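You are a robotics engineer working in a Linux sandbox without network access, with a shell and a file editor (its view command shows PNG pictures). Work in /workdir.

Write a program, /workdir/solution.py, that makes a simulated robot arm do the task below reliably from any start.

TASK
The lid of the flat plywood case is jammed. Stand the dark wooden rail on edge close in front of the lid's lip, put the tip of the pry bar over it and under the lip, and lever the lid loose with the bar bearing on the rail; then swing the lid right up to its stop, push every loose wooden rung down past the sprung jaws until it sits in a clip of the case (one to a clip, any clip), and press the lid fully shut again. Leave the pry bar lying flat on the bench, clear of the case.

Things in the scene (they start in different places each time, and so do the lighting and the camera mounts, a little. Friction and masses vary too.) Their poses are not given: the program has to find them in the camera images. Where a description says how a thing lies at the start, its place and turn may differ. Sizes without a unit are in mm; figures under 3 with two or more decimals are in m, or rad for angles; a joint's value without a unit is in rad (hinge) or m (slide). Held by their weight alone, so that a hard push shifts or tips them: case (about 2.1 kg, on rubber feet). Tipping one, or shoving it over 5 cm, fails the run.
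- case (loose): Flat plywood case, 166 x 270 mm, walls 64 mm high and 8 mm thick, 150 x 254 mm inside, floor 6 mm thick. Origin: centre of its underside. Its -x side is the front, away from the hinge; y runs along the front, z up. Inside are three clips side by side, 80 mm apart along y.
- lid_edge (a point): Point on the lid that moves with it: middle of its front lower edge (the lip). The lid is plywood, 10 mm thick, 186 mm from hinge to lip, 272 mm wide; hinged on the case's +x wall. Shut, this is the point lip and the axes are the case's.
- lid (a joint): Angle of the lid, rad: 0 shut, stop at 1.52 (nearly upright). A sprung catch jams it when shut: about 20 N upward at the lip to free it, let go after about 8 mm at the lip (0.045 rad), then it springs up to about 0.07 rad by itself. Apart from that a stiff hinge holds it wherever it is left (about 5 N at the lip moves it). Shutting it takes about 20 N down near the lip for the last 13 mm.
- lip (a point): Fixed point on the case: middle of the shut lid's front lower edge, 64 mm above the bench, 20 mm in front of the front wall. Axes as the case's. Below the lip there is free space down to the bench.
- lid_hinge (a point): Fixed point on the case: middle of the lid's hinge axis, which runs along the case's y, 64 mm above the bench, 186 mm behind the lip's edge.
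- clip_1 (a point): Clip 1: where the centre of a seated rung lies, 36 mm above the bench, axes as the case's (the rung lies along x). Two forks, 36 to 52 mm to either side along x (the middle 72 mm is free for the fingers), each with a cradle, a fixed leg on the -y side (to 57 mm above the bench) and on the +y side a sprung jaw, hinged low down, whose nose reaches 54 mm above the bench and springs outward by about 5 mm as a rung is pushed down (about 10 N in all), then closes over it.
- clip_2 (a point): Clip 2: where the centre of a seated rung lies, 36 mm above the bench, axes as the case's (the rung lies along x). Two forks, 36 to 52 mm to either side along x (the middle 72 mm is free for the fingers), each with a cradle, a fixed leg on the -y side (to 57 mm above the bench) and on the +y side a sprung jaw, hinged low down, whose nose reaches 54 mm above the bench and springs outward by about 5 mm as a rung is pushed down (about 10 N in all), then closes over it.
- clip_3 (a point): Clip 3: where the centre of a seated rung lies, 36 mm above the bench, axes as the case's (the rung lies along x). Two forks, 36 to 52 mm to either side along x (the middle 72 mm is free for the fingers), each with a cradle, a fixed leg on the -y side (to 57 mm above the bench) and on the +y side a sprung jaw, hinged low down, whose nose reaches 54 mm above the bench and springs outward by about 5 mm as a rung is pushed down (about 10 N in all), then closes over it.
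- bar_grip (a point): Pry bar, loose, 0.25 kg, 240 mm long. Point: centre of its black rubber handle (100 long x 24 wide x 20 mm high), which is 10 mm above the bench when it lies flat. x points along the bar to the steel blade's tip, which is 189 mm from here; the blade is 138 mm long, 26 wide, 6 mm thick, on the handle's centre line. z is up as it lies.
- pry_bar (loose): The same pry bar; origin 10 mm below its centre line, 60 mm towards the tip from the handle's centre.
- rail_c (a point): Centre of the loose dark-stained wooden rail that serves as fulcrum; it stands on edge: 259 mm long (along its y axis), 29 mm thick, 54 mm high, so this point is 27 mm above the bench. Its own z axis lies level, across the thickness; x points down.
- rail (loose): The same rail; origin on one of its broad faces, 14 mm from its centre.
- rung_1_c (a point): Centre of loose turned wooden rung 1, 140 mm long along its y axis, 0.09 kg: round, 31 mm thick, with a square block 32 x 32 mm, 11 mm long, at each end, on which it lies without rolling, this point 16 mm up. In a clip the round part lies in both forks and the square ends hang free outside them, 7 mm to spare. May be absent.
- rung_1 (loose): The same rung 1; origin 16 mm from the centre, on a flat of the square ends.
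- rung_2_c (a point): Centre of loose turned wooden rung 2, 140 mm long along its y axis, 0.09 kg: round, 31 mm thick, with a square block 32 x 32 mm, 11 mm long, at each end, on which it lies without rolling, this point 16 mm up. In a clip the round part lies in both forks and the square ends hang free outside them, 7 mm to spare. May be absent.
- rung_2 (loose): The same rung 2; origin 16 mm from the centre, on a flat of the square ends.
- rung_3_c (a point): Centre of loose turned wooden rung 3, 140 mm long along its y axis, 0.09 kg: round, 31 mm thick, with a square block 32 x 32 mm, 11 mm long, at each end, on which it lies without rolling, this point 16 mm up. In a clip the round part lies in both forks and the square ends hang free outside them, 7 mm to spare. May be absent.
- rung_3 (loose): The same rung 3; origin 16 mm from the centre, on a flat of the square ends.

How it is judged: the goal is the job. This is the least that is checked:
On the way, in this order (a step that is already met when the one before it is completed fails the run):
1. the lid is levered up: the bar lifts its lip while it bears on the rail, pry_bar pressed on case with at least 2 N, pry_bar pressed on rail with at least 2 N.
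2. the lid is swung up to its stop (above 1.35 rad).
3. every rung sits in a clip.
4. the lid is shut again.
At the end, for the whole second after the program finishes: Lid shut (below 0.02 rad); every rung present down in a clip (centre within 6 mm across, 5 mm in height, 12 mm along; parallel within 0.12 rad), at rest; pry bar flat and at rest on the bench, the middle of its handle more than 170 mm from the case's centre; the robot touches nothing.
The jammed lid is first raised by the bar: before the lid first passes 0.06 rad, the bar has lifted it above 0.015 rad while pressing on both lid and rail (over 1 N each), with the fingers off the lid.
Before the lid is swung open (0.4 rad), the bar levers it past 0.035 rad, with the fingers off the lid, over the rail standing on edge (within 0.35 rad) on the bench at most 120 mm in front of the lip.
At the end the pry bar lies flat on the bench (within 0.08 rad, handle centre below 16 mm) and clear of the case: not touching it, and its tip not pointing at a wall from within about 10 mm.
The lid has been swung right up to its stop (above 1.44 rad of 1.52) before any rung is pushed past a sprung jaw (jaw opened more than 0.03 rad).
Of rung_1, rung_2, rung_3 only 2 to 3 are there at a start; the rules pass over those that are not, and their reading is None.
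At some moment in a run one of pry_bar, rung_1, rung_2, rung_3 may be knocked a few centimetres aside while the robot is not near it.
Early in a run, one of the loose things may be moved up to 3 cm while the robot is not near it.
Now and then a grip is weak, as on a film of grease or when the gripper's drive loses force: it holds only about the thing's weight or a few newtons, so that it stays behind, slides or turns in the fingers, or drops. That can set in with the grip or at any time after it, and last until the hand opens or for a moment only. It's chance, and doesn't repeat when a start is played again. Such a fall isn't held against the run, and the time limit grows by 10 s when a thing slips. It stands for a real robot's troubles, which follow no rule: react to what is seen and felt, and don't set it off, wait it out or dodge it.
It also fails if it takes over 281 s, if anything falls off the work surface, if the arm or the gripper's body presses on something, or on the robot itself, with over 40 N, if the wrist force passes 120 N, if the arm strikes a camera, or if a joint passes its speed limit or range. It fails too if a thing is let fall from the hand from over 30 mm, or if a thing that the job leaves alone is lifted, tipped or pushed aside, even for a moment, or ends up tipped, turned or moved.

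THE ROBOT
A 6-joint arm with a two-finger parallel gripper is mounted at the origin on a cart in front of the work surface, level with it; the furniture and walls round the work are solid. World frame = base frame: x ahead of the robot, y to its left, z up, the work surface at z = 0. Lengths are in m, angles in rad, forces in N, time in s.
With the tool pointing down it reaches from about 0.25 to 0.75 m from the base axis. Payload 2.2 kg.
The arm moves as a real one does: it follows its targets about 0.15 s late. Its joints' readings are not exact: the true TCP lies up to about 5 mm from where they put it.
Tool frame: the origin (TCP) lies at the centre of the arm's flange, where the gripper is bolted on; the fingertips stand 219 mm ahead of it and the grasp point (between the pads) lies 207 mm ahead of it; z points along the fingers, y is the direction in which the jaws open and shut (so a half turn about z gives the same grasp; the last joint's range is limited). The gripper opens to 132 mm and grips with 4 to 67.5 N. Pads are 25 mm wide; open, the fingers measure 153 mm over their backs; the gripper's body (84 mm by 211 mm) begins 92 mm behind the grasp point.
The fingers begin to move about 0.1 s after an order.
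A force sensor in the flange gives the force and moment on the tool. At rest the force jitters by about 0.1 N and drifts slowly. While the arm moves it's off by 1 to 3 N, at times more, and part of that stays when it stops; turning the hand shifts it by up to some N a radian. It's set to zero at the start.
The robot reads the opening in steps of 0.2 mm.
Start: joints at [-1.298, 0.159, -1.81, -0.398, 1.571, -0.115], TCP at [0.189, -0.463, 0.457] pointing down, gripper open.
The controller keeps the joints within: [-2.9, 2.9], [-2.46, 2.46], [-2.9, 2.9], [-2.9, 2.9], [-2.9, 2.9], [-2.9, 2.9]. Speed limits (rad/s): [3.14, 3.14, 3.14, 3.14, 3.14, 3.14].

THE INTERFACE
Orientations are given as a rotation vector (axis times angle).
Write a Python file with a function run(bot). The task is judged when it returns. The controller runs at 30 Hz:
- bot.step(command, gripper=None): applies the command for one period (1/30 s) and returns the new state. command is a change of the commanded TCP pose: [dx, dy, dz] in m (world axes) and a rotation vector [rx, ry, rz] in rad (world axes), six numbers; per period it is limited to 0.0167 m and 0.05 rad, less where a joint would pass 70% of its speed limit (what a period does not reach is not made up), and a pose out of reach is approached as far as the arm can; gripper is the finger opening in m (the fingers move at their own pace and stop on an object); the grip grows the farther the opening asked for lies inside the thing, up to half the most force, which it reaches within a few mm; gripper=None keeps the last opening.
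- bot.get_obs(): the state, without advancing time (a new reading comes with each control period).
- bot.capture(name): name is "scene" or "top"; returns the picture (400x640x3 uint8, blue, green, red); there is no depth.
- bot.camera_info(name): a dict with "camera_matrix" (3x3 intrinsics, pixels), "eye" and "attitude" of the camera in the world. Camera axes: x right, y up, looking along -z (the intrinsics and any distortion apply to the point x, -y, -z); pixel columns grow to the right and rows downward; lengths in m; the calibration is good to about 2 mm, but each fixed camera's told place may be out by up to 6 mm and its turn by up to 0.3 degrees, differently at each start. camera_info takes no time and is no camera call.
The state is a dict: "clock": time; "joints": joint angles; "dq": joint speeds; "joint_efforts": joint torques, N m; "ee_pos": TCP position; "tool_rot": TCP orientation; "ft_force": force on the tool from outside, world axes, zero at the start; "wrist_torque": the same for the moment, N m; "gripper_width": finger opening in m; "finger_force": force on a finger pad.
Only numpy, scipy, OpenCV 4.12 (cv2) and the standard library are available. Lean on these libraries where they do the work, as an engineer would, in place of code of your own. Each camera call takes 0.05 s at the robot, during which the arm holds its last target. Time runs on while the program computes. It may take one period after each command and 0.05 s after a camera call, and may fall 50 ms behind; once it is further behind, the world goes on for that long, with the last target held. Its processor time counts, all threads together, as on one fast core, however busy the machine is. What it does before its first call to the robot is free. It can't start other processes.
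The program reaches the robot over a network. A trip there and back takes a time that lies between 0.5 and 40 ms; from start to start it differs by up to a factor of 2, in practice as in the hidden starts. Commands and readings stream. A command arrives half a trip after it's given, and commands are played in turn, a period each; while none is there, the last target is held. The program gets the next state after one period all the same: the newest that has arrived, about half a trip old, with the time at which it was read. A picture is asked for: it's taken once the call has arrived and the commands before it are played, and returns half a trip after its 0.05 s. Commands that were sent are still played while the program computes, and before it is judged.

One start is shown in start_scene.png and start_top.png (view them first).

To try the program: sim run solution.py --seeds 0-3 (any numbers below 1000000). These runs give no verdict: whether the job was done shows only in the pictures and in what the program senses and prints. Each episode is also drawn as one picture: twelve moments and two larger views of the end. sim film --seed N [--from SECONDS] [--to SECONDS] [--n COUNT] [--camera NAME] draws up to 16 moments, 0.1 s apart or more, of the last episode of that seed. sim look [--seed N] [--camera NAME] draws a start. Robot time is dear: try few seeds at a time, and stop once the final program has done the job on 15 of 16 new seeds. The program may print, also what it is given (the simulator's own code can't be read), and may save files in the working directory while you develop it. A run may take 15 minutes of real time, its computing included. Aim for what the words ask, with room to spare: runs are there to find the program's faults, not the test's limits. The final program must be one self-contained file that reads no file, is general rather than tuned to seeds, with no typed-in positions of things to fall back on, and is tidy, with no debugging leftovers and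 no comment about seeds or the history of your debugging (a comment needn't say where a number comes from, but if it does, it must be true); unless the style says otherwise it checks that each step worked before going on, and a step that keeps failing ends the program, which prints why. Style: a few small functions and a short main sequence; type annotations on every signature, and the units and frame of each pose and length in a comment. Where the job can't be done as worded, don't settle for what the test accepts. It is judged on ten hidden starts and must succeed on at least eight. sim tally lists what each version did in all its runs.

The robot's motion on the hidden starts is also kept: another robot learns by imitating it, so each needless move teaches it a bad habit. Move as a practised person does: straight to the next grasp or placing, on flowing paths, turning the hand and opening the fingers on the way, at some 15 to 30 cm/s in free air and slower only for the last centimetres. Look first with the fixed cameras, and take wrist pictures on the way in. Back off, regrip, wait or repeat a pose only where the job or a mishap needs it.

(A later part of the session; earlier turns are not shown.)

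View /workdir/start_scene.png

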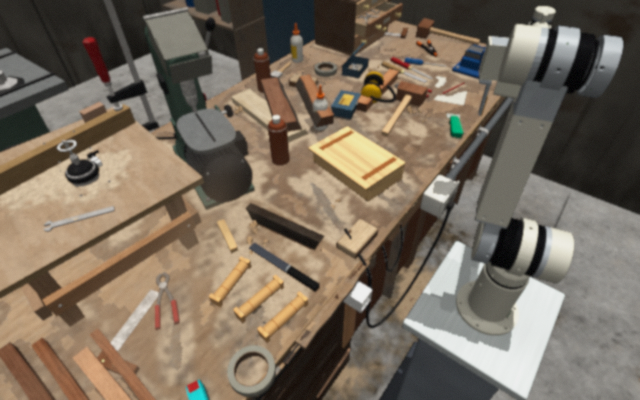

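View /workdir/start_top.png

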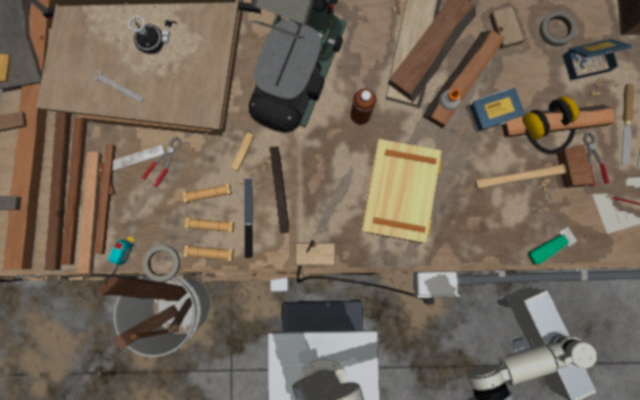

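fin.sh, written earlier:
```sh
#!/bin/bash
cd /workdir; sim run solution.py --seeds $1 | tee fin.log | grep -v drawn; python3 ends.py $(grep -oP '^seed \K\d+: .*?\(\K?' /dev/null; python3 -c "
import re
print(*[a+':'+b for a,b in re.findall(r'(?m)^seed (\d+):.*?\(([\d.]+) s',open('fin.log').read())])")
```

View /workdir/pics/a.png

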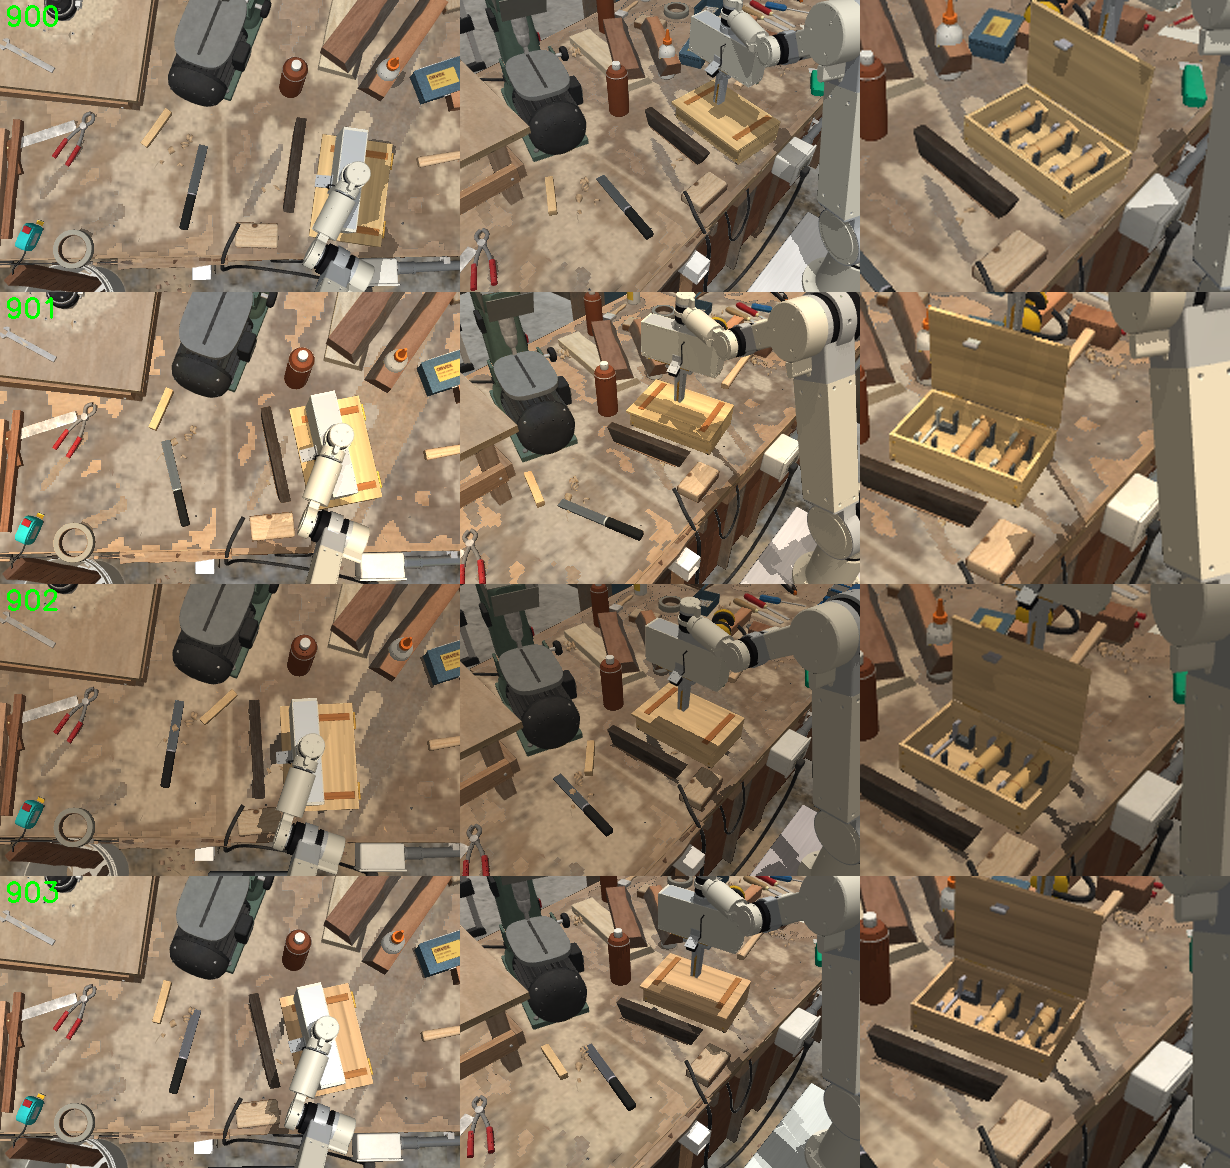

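```bash
cd /workdir && cp pics/a.png pics/a900.png && python3 -c "
import cv2
a=cv2.imread('pics/a900.png')
x=cv2.resize(a[690:800,120:250],None,fx=5,fy=5,interpolation=cv2.INTER_CUBIC)
y=cv2.resize(a[750:860,520:650],None,fx=5,fy=5,interpolation=cv2.INTER_CUBIC)
cv2.imwrite('pics/b.png',cv2.hconcat([x,y]))" && ./fin.sh 904-907; sim tally | tail -1
```

View /workdir/pics/b.png

View /workdir/pics/a.png

```text
seed 904: ran (50.76 s, 0.5 s of it while the program computed)
  peaks (forces smoothed over 0.04 s; joint_speed as a share of its limit): {'wrist_N': 48.84, 'joint_speed': 0.56}
seed 905: ran (60.88 s, 0.42 s of it while the program computed)
  peaks (forces smoothed over 0.04 s; joint_speed as a share of its limit): {'wrist_N': 54.74, 'joint_speed': 0.57}
seed 906: ran (50.53 s, 0.38 s of it while the program computed)
  peaks (forces smoothed over 0.04 s; joint_speed as a share of its limit): {'wrist_N': 48.48, 'joint_speed': 0.4}
seed 907: ran (59.03 s, 0.51 s of it while the program computed)
  peaks (forces smoothed over 0.04 s; joint_speed as a share of its limit): {'wrist_N': 39.08, 'joint_speed': 0.49}
4 run
version 22, solution.py as it stands: 8 runs, on seeds 900-907; peak wrist force 55 N, highest fall 0 mm, largest shift of a thing to be left alone 0 mm
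```

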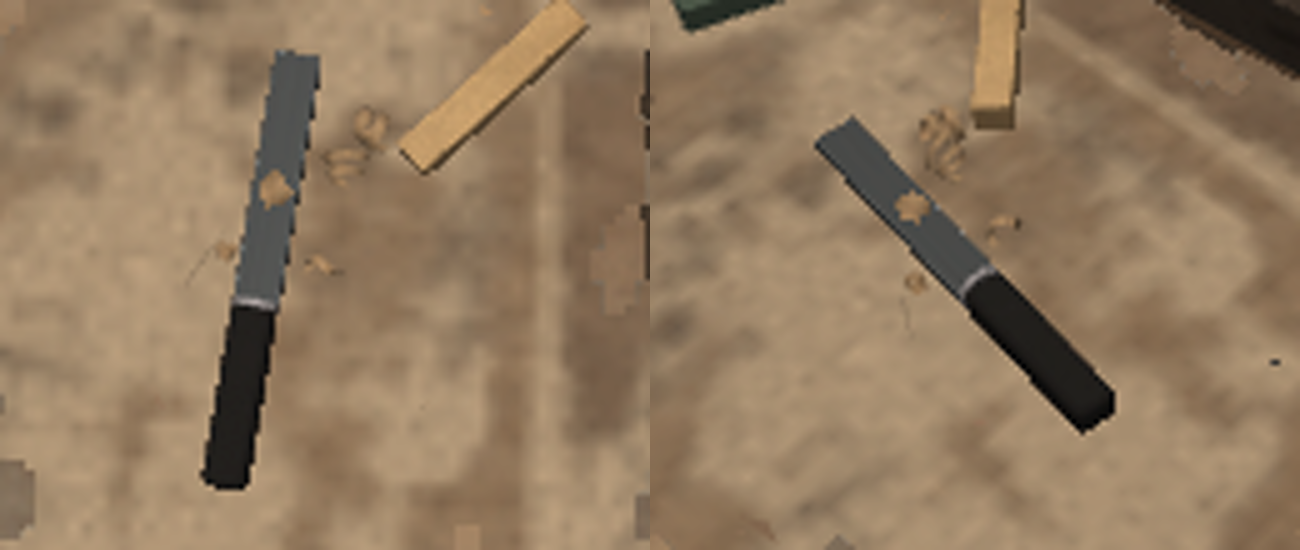

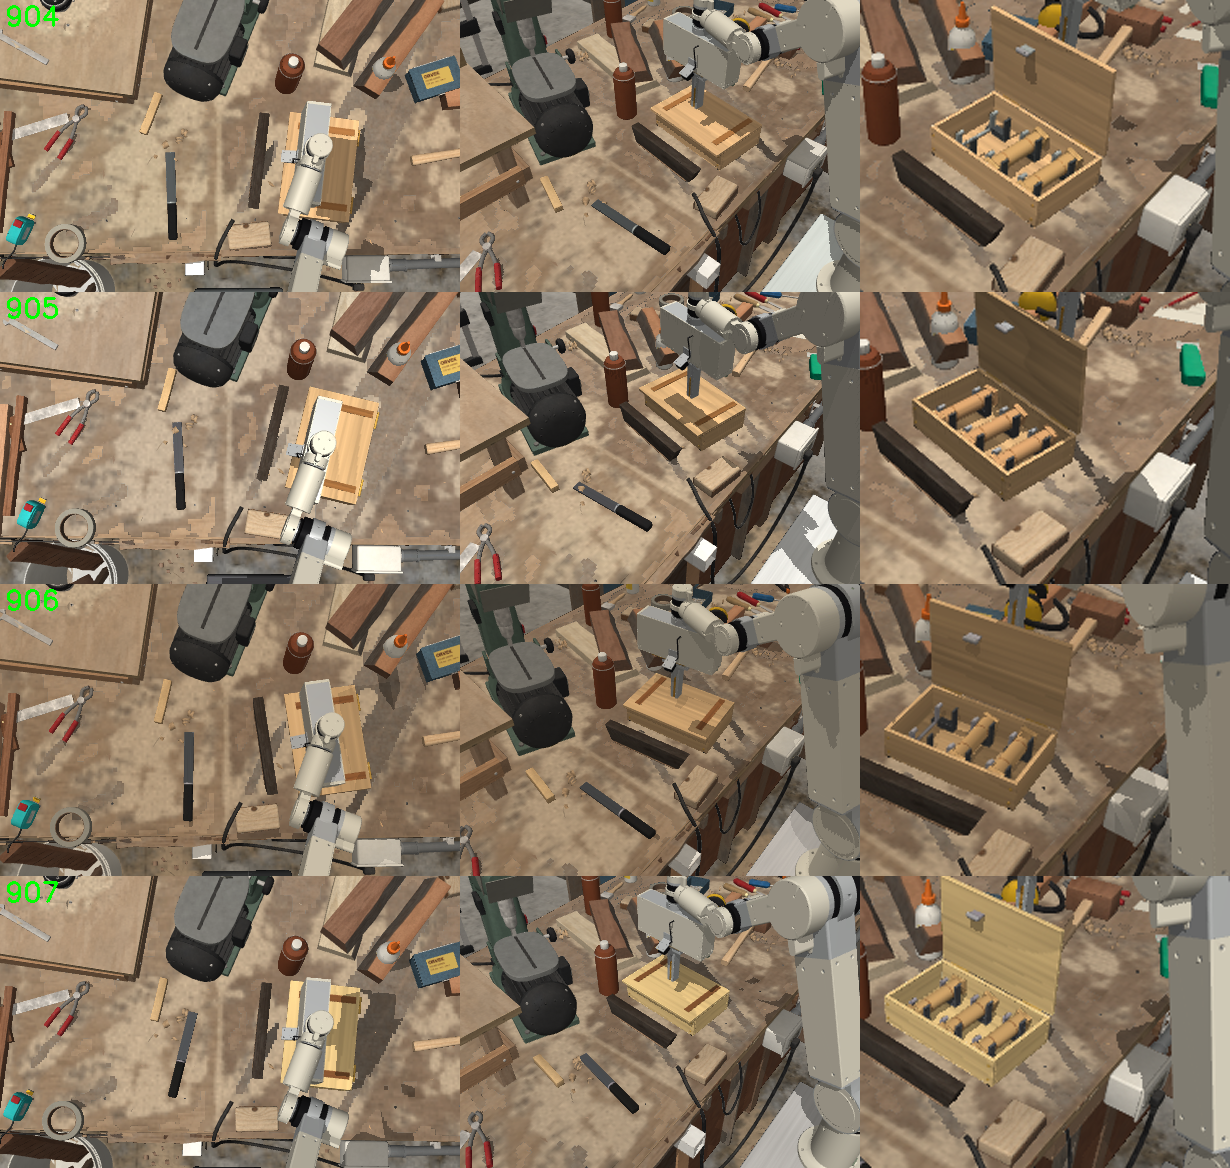

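```bash
cd /workdir && ./fin.sh 908-911; sim tally | tail -1
```

View /workdir/pics/a.png

```text
seed 908: ran (52.65 s, 0.51 s of it while the program computed)
  peaks (forces smoothed over 0.04 s; joint_speed as a share of its limit): {'wrist_N': 39.73, 'joint_speed': 0.39}
seed 909: ran (66.55 s, 1.55 s of it while the program computed)
  peaks (forces smoothed over 0.04 s; joint_speed as a share of its limit): {'wrist_N': 40.91, 'joint_speed': 0.4}
  printed:
    leaving the bar: the pry bar is not in sight
    leaving the bar: the pry bar is not in sight
    leaving the bar: the pry bar is not in sight
    leaving the bar: the pry bar is not in sight
    leaving the bar: the pry bar is not in sight
    leaving the bar: the pry bar is not in sight
    stopped: leaving the bar failed 6 times
seed 910: ran (61.4 s, 0.5 s of it while the program computed)
  peaks (forces smoothed over 0.04 s; joint_speed as a share of its limit): {'wrist_N': 50.11, 'joint_speed': 0.48}
seed 911: ran (50.91 s, 0.42 s of it while the program computed)
  peaks (forces smoothed over 0.04 s; joint_speed as a share of its limit): {'wrist_N': 38.39, 'joint_speed': 0.38}
4 run
version 22, solution.py as it stands: 12 runs, on seeds 900-911; peak wrist force 55 N, highest fall 0 mm, largest shift of a thing to be left alone 0 mm
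```

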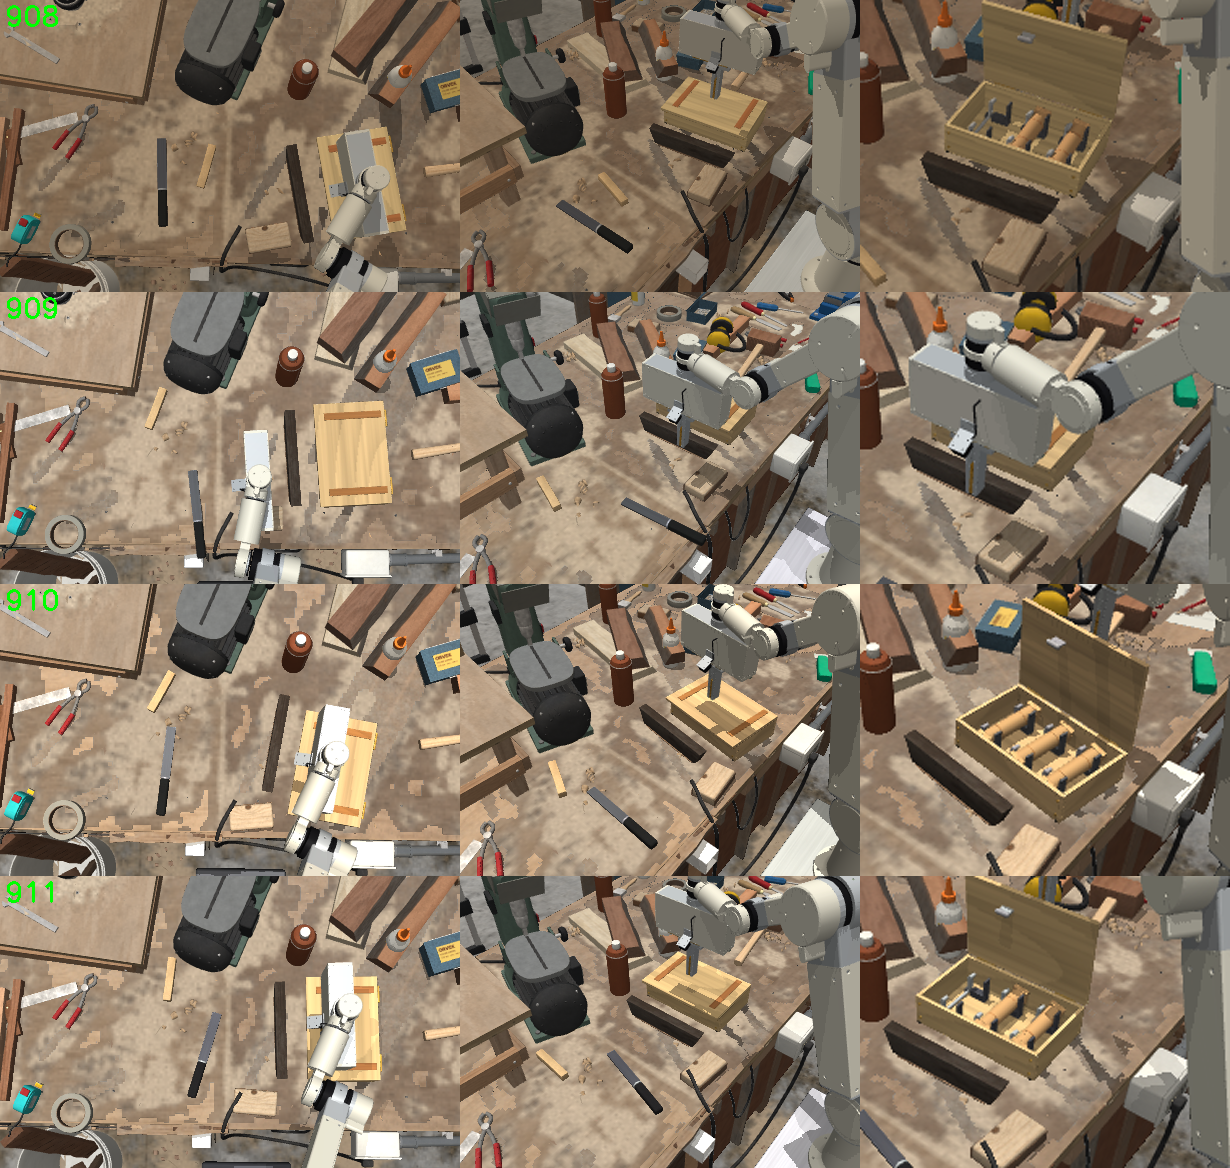

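```bash
cd /workdir && sim film --seed 909 --n 16 --camera top; cat solution.py
```

```text
picture: /workdir/pics/part_65_909.png
"""Lever a jammed case open with a pry bar, clip the loose rungs into it and shut it again.

Lengths are in m, angles in rad, forces in N and times in s throughout.

spot   (x, y, yaw) of a thing on the bench, in the world as the top camera sees it.
pose   (x, y, z, heading, pitch, roll) of the grasp point, in the world as the robot reads it.
       The heading is that of the tool's x axis, level and across the jaws. With pitch and roll
       zero the fingers point down; positive pitch dips the x axis and positive roll swings the
       fingertips to the left of the heading.
thing  A thing's own frame has its origin on the bench, z up and x along its length. The case's
       frame is the one of the task: x from the lip to the hinge.
"""
from __future__ import annotations

import itertools
from dataclasses import dataclass
from typing import Any, Callable

import cv2
import numpy as np
from scipy.spatial.transform import Rotation

Array = np.ndarray
Leg = tuple[Array, float]  # a pose and the speed (m/s) at which to go there

DT = 1 / 30
FAST, BRISK, SLOW, FEEL = 0.28, 0.16, 0.07, 0.015  # m/s
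TRIES = 6

# Tool frame, m.
GRASP_DEPTH = 0.207  # flange to grasp point
FINGERTIP = 0.012  # grasp point to fingertips
PAD_HALF = 0.0125  # half a pad's width
FINGER, FINGER_ROOM = 0.0105, 0.018  # a finger's thickness, and a gap that it enters with ease
BODY_HALF = (0.025, 0.1055)  # the outer corners of the gripper's body, across and along the jaws

# Frame of the arm's plane, m.
ARM_OFFSET = 0.057  # the plane lies this far left of the base axis
WRIST_MOTOR = (-0.168, -0.115)  # the wrist's motor ends this far ahead and left of the tool

# World, m. Left of FURNITURE_Y the hand stays short of FURNITURE_X, some way off the machines fixed to the bench.
FURNITURE_X, FURNITURE_Y = 0.683, -0.06
BOTTLE, BOTTLE_SIZE = (0.799, -0.129), (0.06, 0.06)  # fixed too, and tall enough to meet the gripper's body
BENCH_X = (0.32, 0.745)  # the free bench top
WORK_CENTRE, WORK_HALF = np.array([0.53, 0.05]), np.array([0.22, 0.47])  # where things are sought
CRUISE = 0.10  # height at which the grasp point clears everything but the open lid

# Case frame, m; lid angles in rad.
LIP_X, HINGE_X, RIM_Z = -0.103, 0.083, 0.064
LID_LENGTH, LID_THICK, LID_HALF = 0.186, 0.010, 0.136
CASE_SIZE = (0.166, 0.27)
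LID_FREE, LID_UP, LID_STOP = 0.04, 1.47, 1.52  # past the catch, as good as up, at its stop
LIP_LIFT = 0.016  # how far the bar raises the lip
CLIP_Y, CLIP_Z = (0.08, 0.0, -0.08), 0.036
CLIP_X = -0.0015  # where a rung is aimed lengthwise, since it tends to end up nearer the hinge
RAIL_GAP = 0.045  # from the lip to the rail's nearer face

# Things' own frames, m.
RAIL_THICK, RAIL_HIGH = 0.029, 0.054
HANDLE_WIDE, BAR_Z, BLADE_THICK, BAR_TIP = 0.024, 0.010, 0.006, 0.189
BAR_HOLDS = (0.028, 0.01, -0.01, -0.03)  # grips along the handle; the first is near the bar's balance point
BAR_DIP, BAR_BITE = 0.10, 0.012  # its pitch (rad) on the way in, and how far the tip goes under the lip
RUNG_THICK, RUNG_Z, RUNG_OPENING = 0.031, 0.016, 0.05
FALLEN_Z = 0.055  # the height first assumed for a rung that has fallen onto something
OFFCUT_SIZE, OFFCUT_HIGH = (0.114, 0.066), 0.018  # a stray block that must not be touched
STICK_SIZE = (0.12, 0.024)  # a stray stick, likewise


class Mishap(Exception):
    """A step went wrong in a way that another try may mend."""


class Slipped(Mishap):
    """The thing in hand has gone."""


class Hopeless(Exception):
    """The job cannot be finished."""


# ---------------------------------------------------------------- geometry

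def turn(yaw: float) -> Array:
    """Rotation matrix about z."""
    c, s = np.cos(yaw), np.sin(yaw)
    return np.array([[c, -s, 0.0], [s, c, 0.0], [0.0, 0.0, 1.0]])


def to_world(points: Any, spot: Array) -> Array:
    """Points (m) of a thing's frame, given in the frame that its spot is given in."""
    return np.asarray(points) @ turn(spot[2]).T + [spot[0], spot[1], 0.0]


def to_thing(xy: Array, spot: Array) -> Array:
    """Places on the bench (m), given in the frame of the thing at the spot."""
    return (xy[..., :2] - spot[:2]) @ turn(spot[2])[:2, :2]


def shifted(spot: Array, x: float, y: float = 0.0, yaw: float = 0.0) -> Array:
    """The spot that lies at (x, y, yaw) in the frame of another."""
    return np.r_[to_world([x, y, 0.0], spot)[:2], spot[2] + yaw]


def nearest_turn(angle: float, to: float, period: float = np.pi) -> float:
    """The angle, give or take whole periods, that is nearest to another."""
    return angle + period * round((to - angle) / period)


def gap(a: Array, size_a: tuple[float, float], b: Array, size_b: tuple[float, float]) -> float:
    """Clearance (m) of two rectangles, centred on their spots; negative if they overlap."""
    axes_a, axes_b = turn(a[2])[:2, :2], turn(b[2])[:2, :2]
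    axes = np.c_[axes_a, axes_b].T
    spread = (np.abs(axes @ axes_a) @ size_a + np.abs(axes @ axes_b) @ size_b) / 2
    return float(np.max(np.abs(axes @ (b[:2] - a[:2])) - spread))


def lid_point(angle: float, along: float, above: float) -> tuple[float, float]:
    """(x, z) in the case's frame of a point `along` the lid from the hinge and `above` its underside (m)."""
    c, s = np.cos(angle), np.sin(angle)
    return HINGE_X - along * c + above * s, RIM_Z + along * s + above * c


def attitude(pose: Array) -> Rotation:
    """The tool's orientation in the world."""
    return Rotation.from_euler("xyz", [np.pi + pose[5], pose[4], pose[3]])


def backed(pose: Array, point: Any) -> Array:
    """The pose that puts a point (tool axes, m from the grasp point) where the given one has the grasp point."""
    return np.r_[pose[:3] - attitude(pose).apply(point), pose[3:]]


def at_height(pose: Array, z: float) -> Array:
    """The pose with another z (m)."""
    return np.r_[pose[:2], z, pose[3:]]


# ---------------------------------------------------------------- vision

@dataclass(frozen=True)
class Shape:
    """What a thing looks like; lengths in m, in the thing's frame."""
    cue: str  # the picture's channel in which it outshines the bench
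    parts: tuple[Array, ...]  # corners of its convex parts
    size: tuple[float, float]  # its outline from above
    middle: float  # x of that outline's centre
    height: float  # z of that outline
    seen_from: float = -np.inf  # x behind which it is hidden


def box(x: tuple[float, float], half_y: float, z: tuple[float, float]) -> Array:
    """Corners of a box (m, thing's frame)."""
    return np.array(list(itertools.product(x, (-half_y, half_y), z)))


def rod(half_x: float, radius: float, z: float) -> Array:
    """Rim points of a cylinder along x (m, thing's frame)."""
    return np.array([(x, radius * np.cos(a), z + radius * np.sin(a))
                     for x in (-half_x, half_x) for a in np.arange(16) * np.pi / 8])


def lid_shape(angle: float) -> Shape:
    """The lit top face of the lid while it is nearly shut."""
    ends = [lid_point(angle, along, LID_THICK) for along in (0, LID_LENGTH)]
    face = np.array([(x, y, z) for x, z in ends for y in (-LID_HALF, LID_HALF)])
    return Shape("wood", (face,), (LID_LENGTH, 2 * LID_HALF), (LIP_X + HINGE_X) / 2, RIM_Z + LID_THICK)


def open_case_shape(angle: float) -> Shape:
    """The case with its lid nearly upright; the lid is the last part."""
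    corners = [lid_point(angle, along, above) for along in (0, LID_LENGTH) for above in (0, LID_THICK)]
    lid = np.array([(x, y, z) for x, z in corners for y in (-LID_HALF, LID_HALF)])
    return Shape("yellow", (box((-HINGE_X, HINGE_X), CASE_SIZE[1] / 2, (0, RIM_Z)), lid), CASE_SIZE, 0.0, RIM_Z)


RAIL = Shape("dark", (box((-0.1295, 0.1295), RAIL_THICK / 2, (0, RAIL_HIGH)),), (0.259, RAIL_THICK), 0.0, RAIL_HIGH)
BAR = Shape("grey", (box((-0.05, 0.05), HANDLE_WIDE / 2, (0, 0.02)), box((0.05, BAR_TIP), 0.013, (0.007, 0.013))),
            (0.239, 0.025), 0.0695, 0.015)
# The foot of a rung's square ends lies in shade and does not count towards its outline.
RUNG = Shape("yellow", (rod(0.06, RUNG_THICK / 2, RUNG_Z), box((-0.07, -0.059), 0.016, (0.012, 0.032)),
                        box((0.059, 0.07), 0.016, (0.012, 0.032))), (0.14, 0.032), 0.0, 0.025)


class View:
    """One picture, with the projection from the world (m) to its pixels."""

    def __init__(self, image: Array, info: dict, shift: Array) -> None:
        axes = np.diag([1.0, -1.0, -1.0]) @ Rotation.from_rotvec(info["attitude"]).as_matrix().T
        self.eye = info["eye"] + shift
        self.matrix = info["camera_matrix"] @ np.c_[axes, -axes @ self.eye]
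        linear = ((np.arange(256, dtype=np.float32) + 8) / 128) ** 2.2
        blue, green, red = cv2.split(cv2.LUT(image, linear))
        warm = (red + green) / 2
        yellow = cv2.log(warm / blue) / 2.2
        self.cues = {"yellow": yellow, "red": cv2.log(red / green) / 2.2, "light": cv2.log(warm) / 2.2,
                     "wood": cv2.sqrt(np.maximum(green - blue, 0)), "dark": -warm, "grey": blue - warm}
        for cue in ("dark", "grey"):  # in units of the bench's own level, and blind to what is much brighter
            self.cues[cue] = np.maximum(self.cues[cue] / abs(self.usual(cue)), -1.4)
        self.cues["steel"] = -np.minimum(yellow, self.usual("yellow"))  # blind to what is yellower than the bench

    def usual(self, cue: str) -> float:
        """A cue's usual value on the bench."""
        return float(np.median(self.plan(cue, np.r_[WORK_CENTRE, 0], 0.0, WORK_HALF, 0.02)[0]))

    def project(self, points: Array) -> Array:
        """Pixels of world points (m)."""
        image = points @ self.matrix[:, :3].T + self.matrix[:, 3]
        return image[:, :2] / image[:, 2:]

    def at_level(self, spot: Array, assumed: float, z: float) -> Array:
        """The true spot of a thing at height z (m) that was found as if it lay at an assumed height (m)."""
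        return np.r_[spot[:2] + (spot[:2] - self.eye[:2]) * (assumed - z) / (self.eye[2] - assumed), spot[2]]

    def plan(self, cue: str, spot: Array, z: float, half: Array, cell: float) -> tuple[Array, Array]:
        """A cue's map of the plane at height z, `half` (m) each way from a spot, and its cell-to-world matrix."""
        cells = np.ceil(half / cell).astype(int)
        axes = turn(spot[2])[:2, :2] * cell
        to_bench = np.c_[axes, spot[:2] - axes @ cells]
        homography = self.matrix @ np.vstack([to_bench, [0, 0, z], [0, 0, 1]])
        return cv2.warpPerspective(self.cues[cue], homography, tuple(2 * cells + 1), borderMode=cv2.BORDER_REPLICATE,
                                   flags=cv2.INTER_LINEAR | cv2.WARP_INVERSE_MAP), to_bench

    def edges(self, cue: str, pixels: Array, normals: Array, reach: float = 0.0) -> Array:
        """How much the cue falls outward, for each pixel, at quarter pixels within `reach` along its normal."""
        steps = np.arange(-reach - 1, reach + 1.01, 0.25)
        line = pixels[:, None] + steps[:, None] * normals[:, None]
        along = normals[:, None, ::-1] * [0.7, -0.7]
        profile = sum(cv2.remap(self.cues[cue], (line + k * along).astype(np.float32), None, cv2.INTER_CUBIC)
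                      for k in (-1, 0, 1)) / 3
        return profile[:, :-8] - profile[:, 8:]


def slid(plan: Array, dx: int, dy: int) -> Array:
    """A map's values dx, dy cells away."""
    return np.roll(plan, (-dy, -dx), (0, 1))


def contrast_score(plan: Array, length: float, width: float) -> Array:
    """How far a rectangle (cells) about each cell outshines the strips round it, all along its length."""
    third, across = int(length / 3 - 0.5), int(width - 1) | 1
    inner = cv2.blur(plan, (third | 1, across))
    side, end = cv2.blur(plan, (3 * third | 1, 3)), cv2.blur(plan, (3, across))
    dx, dy = round(length / 2 + 1.5), round(width / 2 + 1.5)
    strips = np.array([slid(side, 0, dy), slid(side, 0, -dy), slid(end, dx, 0), slid(end, -dx, 0)])
    inside = np.minimum.reduce([inner, slid(inner, third, 0), slid(inner, -third, 0)])
    return inside - (strips.max(0) + strips.mean(0)) / 2


def border_score(plan: Array, length: float, width: float) -> Array:
    """How well a rectangle (cells) about each cell is bounded by straight edges, light or dark, and plain inside."""
    gx, gy = cv2.Sobel(plan, cv2.CV_32F, 1, 0), cv2.Sobel(plan, cv2.CV_32F, 0, 1)
    dx, dy = round(length / 2), round(width / 2)
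    end = np.abs(cv2.blur(gx / np.sqrt(gx * gx + 2 * gy * gy + 0.12), (1, 2 * dy - 3)))
    side = np.abs(cv2.blur(gy / np.sqrt(2 * gx * gx + gy * gy + 0.12), (2 * dx - 3, 1)))
    mottle = cv2.blur(np.minimum(np.hypot(gx, gy), 0.2), (2 * dx - 7, 2 * dy - 7))
    return 0.5 + (slid(end, dx, 0) + slid(end, -dx, 0) + slid(side, 0, dy) + slid(side, 0, -dy)) / 4 - 2 * mottle


def search(views: list[View], cue: str, size: tuple[float, float], z: float, cell: float,
           score: Callable[[Array, float, float], Array] = contrast_score,
           centre: Array = WORK_CENTRE, half: Array = WORK_HALF) -> list[Array]:
    """Spots of the likeliest rectangles of a size (m) at height z, within `half` (m) of `centre`, best first."""
    found = []
    for yaw in np.radians(np.arange(-90, 90, 5)):
        extent = np.abs(turn(yaw)[:2, :2]).T @ half + np.array(size) / 2 + 4 * cell
        plans = [view.plan(cue, np.r_[centre, yaw], z, extent, cell) for view in views]
        scores = sum(score(plan, size[0] / cell, size[1] / cell) for plan, _ in plans)
        rows, columns = np.nonzero((scores >= cv2.dilate(scores, np.ones((9, 9), np.uint8))) & (scores > 0.02))
        xy = np.c_[columns, rows, np.ones(len(rows))] @ plans[0][1].T
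        found.append(np.c_[xy, np.full(len(rows), yaw), scores[rows, columns]][np.all(np.abs(xy - centre) <= half, 1)])
    peaks = np.vstack(found)
    spots = []
    while len(peaks) and len(spots) < 8:
        spots.append(peaks[peaks[:, 3].argmax(), :3])
        peaks = peaks[np.any(np.abs(to_thing(peaks, spots[-1])) > [0.7 * size[0], 0.85 * size[1]], 1)]
    return spots


def outline(view: View, shape: Shape, spot: Array) -> tuple[Array, Array, Array]:
    """Points along a thing's silhouette (m, thing's frame), their outward normals (pixels) and their parts."""
    points, normals, owners, hulls = [], [], [], []
    for owner, part in enumerate(shape.parts):
        pixels = view.project(to_world(part, spot)).astype(np.float32)
        ring = cv2.convexHull(pixels, returnPoints=False)[:, 0]
        sides = pixels[np.roll(ring, -1)] - pixels[ring]
        lengths = np.linalg.norm(sides, axis=1)
        outward = sides[:, ::-1] * [1, -1] / lengths[:, None]
        hulls.append((outward, np.sum(outward * pixels[ring], 1)))
        for first, last, length, normal in zip(ring, np.roll(ring, -1), lengths, outward):
            count = int(min((length - 2.5) / 1.5, 24))
            if count > 0:
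                share = (1.5 + (length - 3) * (np.arange(count) + 0.5) / count) / length
                points.append(part[first] + share[:, None] * (part[last] - part[first]))
< truncated lines 295-1005 >
...+ bite, BAR_DIP, 0.002) for bite in (-0.010, BAR_BITE))
    if arm.move([(before, SLOW), (under_lip, 0.045)], lambda: -arm.jolt() @ turn(bench.case[2])[:, 0] > 5):
        raise Mishap("the blade did not get under the lip")
    return lever


def bear_down(arm: Arm, lever: Lever) -> None:
    """Press the blade onto the rail and roll it over the rail's edge until the lip is well past the catch."""
    tip = LIP_X + BAR_BITE
    slack = RIM_Z - RAIL_HIGH - BLADE_THICK
    lowest = lever.pose(tip, -(slack + LIP_LIFT) / (tip - lever.edge(-1.0)), 0.0)[2]
    free, lift, pitch, rate = arm.steady_force()[2], 0.002, BAR_DIP, 0.0
    while arm.pose[2] > lowest:
        bearing = arm.force()[2] - free
        if bearing > 45:
            raise Mishap("the lid does not yield to the bar")
        lift = float(np.clip(lift + np.clip(0.0015 * (bearing - 6), -0.012, 0.012) * DT, -0.007, max(lift, -0.001)))
        on_rail = bearing > 2.5 or lift < -0.006  # the tip may rise to the lip only once the blade bears on the rail
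        rate += 0.25 * (0.24 * (on_rail or pitch > 0.02) - rate)
        pitch -= rate * DT
        arm.step(lever.pose(tip, pitch, lift))
    arm.pause(0.1)


def loosen_lid(arm: Arm, bench: Bench) -> None:
    """Stand the rail, lever the lid loose over it and lay the bar down again."""
    if bench.bar.home is not None:  # an earlier try went wrong with the bar
        stow_bar(arm, bench)
        bench.look_at_lid()
        if bench.lid > LID_FREE:
            return
    if bench.rail.mark is None or not rail_ready(bench):
        if not locate(arm, bench, bench.rail):
            raise Mishap("the rail is not seen standing on edge")
        if not rail_ready(bench):
            stand_rail(arm, bench)
    if not locate(arm, bench, bench.bar):
        raise Mishap("the pry bar is not in sight")
    take_bar(arm, bench)
    top = bench.view("top")
    bench.follow_case(top)
    arm.confirm_grip(HANDLE_WIDE)
    if not bench.follow_rail(top) or not rail_ready(bench):
        arm.release(HANDLE_WIDE + 0.016)
        bench.rail.mark = None
        raise Mishap("the rail does not stand before the lip")
    bench.bar.mark = None
    try:
        bear_down(arm, insert_bar(arm, bench))
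    finally:
        if arm.held is not None:
            lay_bar(arm, bench)
    bench.look_at_lid()
    if bench.lid < LID_FREE:
        raise Mishap("the lid is still jammed")


# ---------------------------------------------------------------- the lid

def sweep(start: float, stop: float, pose_at: Callable[[float], Array]) -> list[Leg]:
    """Legs that go with the lid from one angle to another, gently at both ends."""
    angles = np.linspace(start, stop, 24)
    ease = np.minimum(np.abs(angles - start), np.abs(angles - stop))
    return [(pose_at(angle), speed) for angle, speed in zip(angles, np.interp(ease, [0, 0.25], [0.05, 0.19]))]


def open_lid(arm: Arm, bench: Bench) -> None:
    """Hook the shut fingers under the lip and swing the lid up to its stop."""
    y, radius, start = pry_place(bench), LID_LENGTH - 0.013, bench.lid

    def hook(angle: float, along: float = radius, above: float = 0.0) -> Array:
        """The pose with the fingertips' upper edge at a point of the lid's frame (m)."""
        x, z = lid_point(angle, along, above)
        pitch = np.interp(angle, [0.7, LID_STOP], [-0.85, -0.4])
        return backed(bench.pose(bench.case, [x, y, z], pitch=pitch), [PAD_HALF, 0, FINGERTIP])

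    way_in = [(hook(start, LID_LENGTH + 0.035, 0.025), FAST), (hook(start, LID_LENGTH + 0.010, -0.011), 0.1),
              (hook(start, radius, -0.017), SLOW)]
    if start > LID_STOP / 2:
        way_in = [(hook(start, radius, -0.06), FAST)]
    arm.follow(travel(arm, way_in + sweep(start, LID_STOP + 0.005, hook), 0.0, 0.3), bump=20.0)
    arm.pause(0.1)
    top = bench.view("top")
    bench.look_at_open_lid(top)
    seen = fit(top, BAR, bench.bar.spot, 3.0)
    if seen.sides > 0.8 and abs(seen.spot[2] - bench.bar.spot[2]) < 0.03:
        bench.bar.spot = seen.spot
        bench.calibrate_by(bench.bar)
    if bench.lid < LID_UP:
        raise Mishap("the lid is not at its stop")


def shut_lid(arm: Arm, bench: Bench) -> None:
    """Reach over the open lid, draw it down with the shut fingers and press it home near the lip."""
    y, radius, start = min(pry_place(bench), -0.02), LID_LENGTH - 0.021, bench.lid
    heading = nearest_turn(0.0, arm.pose[3] - bench.case[2])

    def press(angle: float, along: float = radius, above: float = LID_THICK) -> Array:
        """The pose with the fingertips' front edge at a point of the lid's frame (m)."""
        x, z = lid_point(angle, along, above)
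        return backed(bench.pose(bench.case, [x, y, z], heading), [-PAD_HALF * np.cos(heading), 0, FINGERTIP])

    way_in = [(press(0.2), FAST), (press(0.1), SLOW)]
    if start > LID_STOP / 2:
        over = press(start, LID_LENGTH + 0.025, LID_THICK + 0.014)
        way_in = [(backed(over, [0.065 * np.cos(heading), 0, 0]), FAST), (over, FAST),
                  (press(start, radius, LID_THICK + 0.010), BRISK)] + sweep(start, 0.1, press)
    arm.follow(travel(arm, way_in, 0.0, 0.3), bump=25.0)
    bench.lid = 0.0
    free = arm.force()[2]
    pressed = arm.move([(press(0.02), 0.03), (press(-0.06), 0.012)], lambda: arm.force()[2] - free > 30, bump=70.0)
    height = arm.pose[2] - press(0.0)[2]  # m above the shut lid, under more force than the catch takes
    arm.move([(at_height(arm.pose, 0.16), BRISK)], bump=70.0)
    if not pressed or height > 0.003:
        raise Mishap("the lid is not shut")


# ---------------------------------------------------------------- the rungs

def rung_grasp(bench: Bench, spot: Array) -> tuple[Array, float]:
    """The pose to grip a rung at a spot, leaning towards the robot under the furniture, and its centre's tool z (m)."""
    heading = nearest_turn(spot[2], bench.case[2])
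    if np.arctan2(spot[1], spot[0]) - heading > 2.8:  # the last joint's range
        heading += np.pi
    centre = bench.pose(spot, [0, 0, RUNG_Z], heading - spot[2])
    lean = min((centre[0] - inboard(centre)[0]) / GRASP_DEPTH, 0.33)
    centre[5] = -lean * np.sign(np.sin(heading))
    room = RUNG_Z - 0.001 - (RUNG_OPENING / 2 + FINGER) * np.sin(lean)  # for the fingertips, below the centre
    depth = max(FINGERTIP - room / np.cos(lean), 0.001)
    return backed(centre, [0, 0, depth]), depth


def clip_pose(arm: Arm, bench: Bench, y: float) -> Array:
    """The pose at a rung's centre in the clip at case-frame y (m), leaning if the hand needs the room."""
    pose = bench.pose(bench.case, [CLIP_X, y, CLIP_Z], nearest_turn(0.0, arm.pose[3] - bench.case[2]))
    base_turn = np.arctan2(pose[1], pose[0]) - np.arcsin(ARM_OFFSET / np.hypot(pose[0], pose[1]))
    motor = to_thing(shifted(np.r_[pose[:2], base_turn], *WRIST_MOTOR), bench.case)
    outward = np.sign(np.sin(pose[3]))
    if gap(pose[[0, 1, 3]], (2 * BODY_HALF[0], 2 * BODY_HALF[1]), np.r_[BOTTLE, pose[3]], BOTTLE_SIZE) < 0.025:
        pose[5] = -0.42 * outward  # off the bottle, and so far that the wrist's motor passes beside the open lid
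    elif motor[0] > HINGE_X - 0.04 and abs(motor[1]) < LID_HALF + 0.025:
        pose[5] = 0.13 * outward  # lifts the wrist's motor clear of the open lid
    return pose


def dodge_wall(arm: Arm, goal: Array, way: Array) -> Array:
    """Lift the held rung off a wall and move the pose `goal` along a way (unit vector, world); returns the new one."""
    up = at_height(goal, arm.reading()[2] + 0.005)
    goal = up + np.r_[0.005 * way, 0, 0, 0]
    arm.follow(np.linspace(arm.pose, up, 3)[1:], bump=40.0)
    arm.move([(goal, SLOW)], bump=40.0)
    return goal


def push_home(arm: Arm, seat: Array) -> bool:
    """Push the held rung down into its clip, off any wall that it meets; True if it stops hard at the pose `seat`."""
    along, side = turn(seat[3])[:, 0], turn(seat[3])[:, 1]
    free, free_moment = arm.steady_force(), np.array(arm.state["wrist_torque"])
    goal, dodges = np.array(arm.pose), []
    while goal[2] > seat[2] - 0.014:
        height, force = arm.reading()[2] - seat[2], arm.force() - free
        moment = arm.state["wrist_torque"] - free_moment - np.cross([0, 0, -GRASP_DEPTH], force)
        tipping = moment @ side  # N m about the grasp point; its sign tells which end is being lifted
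        if height > 0.038 and abs(tipping) > 0.22 and force[2] > 3 and dodges in ([], [np.sign(tipping)]):
            dodges.append(np.sign(tipping))
            goal = dodge_wall(arm, goal, dodges[-1] * along)
        elif force[2] > (15 if height < 0.004 else 35) or height < -0.005:
            arm.halt()
            if height > 0.03:
                raise Mishap("the rung does not go into its clip")
            return abs(height) < 0.004
        else:
            squeeze = force @ side
            goal[:3] += side * 0.003 * (squeeze - np.clip(squeeze, -7, 7)) * DT
            goal[2] -= (0.035 if height > 0.042 else 0.05 if goal[2] > seat[2] + 0.001 else 0.02) * DT
            arm.step(goal)
    return False


def feel_top(arm: Arm, bench: Bench, centre: Array, force: float) -> float:
    """Press the shut fingers down over a pose until they meet a force (N); returns their height (m) over the bench."""
    tips = bench.calibration.bench_z + FINGERTIP
    arm.follow(travel(arm, [(at_height(centre, tips + 0.115), FAST)], 0.0))
    arm.pause(0.3)
    free = arm.force()[2]
    arm.move([(at_height(centre, tips + 0.027), 0.02)], lambda: arm.force()[2] - free > force, bump=70.0)
    height = arm.pose[2] - tips
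    arm.move([(at_height(centre, arm.pose[2] + 0.006), SLOW)], bump=70.0)
    return height


def rescue_rung(arm: Arm, bench: Bench, rung: Thing) -> None:
    """Pick up a rung that has fallen into the case or onto something, and lay it where it first lay."""
    if rung.home is None:
        raise Mishap("a rung is not in sight")
    home, _ = rung_grasp(bench, rung.home)
    arm.move(way_to(arm, way_down(home)[:1]))
    arm.pause(0.2)
    view, right, left = bench.view("top"), bench.case[1] - HINGE_X, rung.home[1] - 0.09
    spot = find_arrival(rung.before, view, np.r_[WORK_CENTRE[0], (left + right) / 2], np.r_[0.18, (left - right) / 2])
    if spot is None:
        raise Mishap("a rung is not in sight")
    top = feel_top(arm, bench, rung_grasp(bench, spot)[0], 4.0)
    grasp, _ = rung_grasp(bench, view.at_level(spot, FALLEN_Z, top - 0.01))
    arm.release(RUNG_OPENING)
    arm.move([(at_height(grasp, arm.pose[2]), SLOW), (at_height(grasp, grasp[2] + max(top - 0.029, 0)), 0.03)],
             arm.touches(np.inf, 6.0))
    arm.close_on(RUNG_THICK)
    arm.confirm_grip(RUNG_THICK)
    arm.source = home
    up = at_height(arm.pose, CRUISE + 0.03)
    set_down(arm, home, [(at_height(up, arm.pose[2] + 0.035), 0.05), (up, BRISK)])
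    rung.spot, rung.mark = rung.home, None
    if not locate(arm, bench, rung):
        raise Mishap("a rung is not in sight")


def next_rung(arm: Arm, bench: Bench) -> Thing:
    """Make sure where the loose rungs lie; returns the farthest with room beside it, or else the nearest."""
    if not bench.still_there(*bench.rungs):
        for rung in sorted(bench.rungs, key=lambda one: one.home is not None):
            if not locate(arm, bench, rung) or (rung.home is not None and bench.is_propped(rung)):
                rescue_rung(arm, bench, rung)
    return max(bench.rungs, key=lambda one: one.spot[0] * np.sign(bench.room(one, 0.0, RUNG_THICK).min() - FINGER_ROOM))


def make_room(arm: Arm, bench: Bench, rung: Thing, room: Array) -> None:
    """With a fingertip stuck beside a rung, draw it away from its neighbour and have all the rungs sought afresh."""
    if room.min() < FINGER_ROOM:
        way = turn(rung.spot[2])[:, 1] * np.sign(room[0] - room[1]) * (FINGER_ROOM + 0.008 - room.min())
        arm.move([(arm.pose + np.r_[way, 0, 0, 0], 0.04)], bump=30.0)
    for one in bench.rungs:
        one.mark = None


def take_rung(arm: Arm, bench: Bench, rung: Thing) -> Array:
    """Grip a rung in the middle; returns where its centre is (m, tool axes, from the grasp point)."""
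    room = bench.room(rung, 0.0, RUNG_THICK)
    aside, opening = straddle(room, RUNG_THICK, (RUNG_OPENING - RUNG_THICK) / 2)
    grasp, depth = rung_grasp(bench, shifted(rung.spot, 0.0, aside))
    way_in = way_down(grasp)[:2] + [(grasp, SLOW if room.min() > FINGER_ROOM else 0.025)]
    if not reach(arm, bench, rung, way_in, opening, arm.touches(grasp[2] + 0.032, 6.0)):
        arm.pause(0.1)
    elif arm.pose[2] > grasp[2] + 0.006:
        make_room(arm, bench, rung, room)
        raise Mishap("a finger did not get down beside the rung")
    arm.close_on(RUNG_THICK)
    top = bench.view("top")
    bench.follow_case(top)
    bench.look_at_open_lid(top)
    if rung.home is None:
        rung.home, rung.before = rung.spot, top
    arm.confirm_grip(RUNG_THICK)
    if bench.lid < LID_UP:
        arm.release(RUNG_OPENING)
        raise Mishap("the lid is not at its stop")
    short = attitude(grasp).inv().apply(grasp[:3] - arm.reading()[:3])
    return np.array([short[0], 0, depth + short[2]])


def seat_rung(arm: Arm, bench: Bench, y: float) -> None:
    """Carry the next rung to the clip at case-frame y (m) and push it in."""
    if bench.lid < LID_UP:
        open_lid(arm, bench)
    rung = next_rung(arm, bench)
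    centre = take_rung(arm, bench, rung)
    clip = clip_pose(arm, bench, y)
    seat = backed(clip, centre)
    arm.move(way_to(arm, [(at_height(seat, seat[2] + 0.068), FAST), (at_height(seat, seat[2] + 0.053), 0.05)]))
    try:
        seated = push_home(arm, seat)
    except Slipped:
        seated = False
    arm.release(RUNG_OPENING - 0.004)
    if not seated and abs(feel_top(arm, bench, clip, 25.0) - CLIP_Z - RUNG_THICK / 2) > 0.005:
        raise Mishap("the rung is not down in its clip")
    bench.rungs.remove(rung)


# ---------------------------------------------------------------- the job

def attempt(name: str, step: Callable[..., None], arm: Arm, *arguments: Any) -> None:
    """Do a step, laying down what is in hand and trying again after a mishap."""
    for _ in range(TRIES):
        try:
            if arm.held is not None:
                set_down(arm, arm.source, way_up(arm.pose))
            return step(arm, *arguments)
        except Mishap as mishap:
            print(f"{name}: {mishap}")
    raise Hopeless(f"{name} failed {TRIES} times")


def run(bot: Any) -> None:
    """Do the job, or print why it cannot be done."""
    cv2.setNumThreads(1)
    try:
        arm, bench = Arm(bot), Bench(bot)
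        attempt("loosening the lid", loosen_lid, arm, bench)
        attempt("opening the lid", open_lid, arm, bench)
        for y in CLIP_Y[-len(bench.rungs):]:
            attempt("seating a rung", seat_rung, arm, bench, y)
        attempt("shutting the lid", shut_lid, arm, bench)
        attempt("leaving the bar", stow_bar, arm, bench)
    except Hopeless as reason:
        print(f"stopped: {reason}")
```

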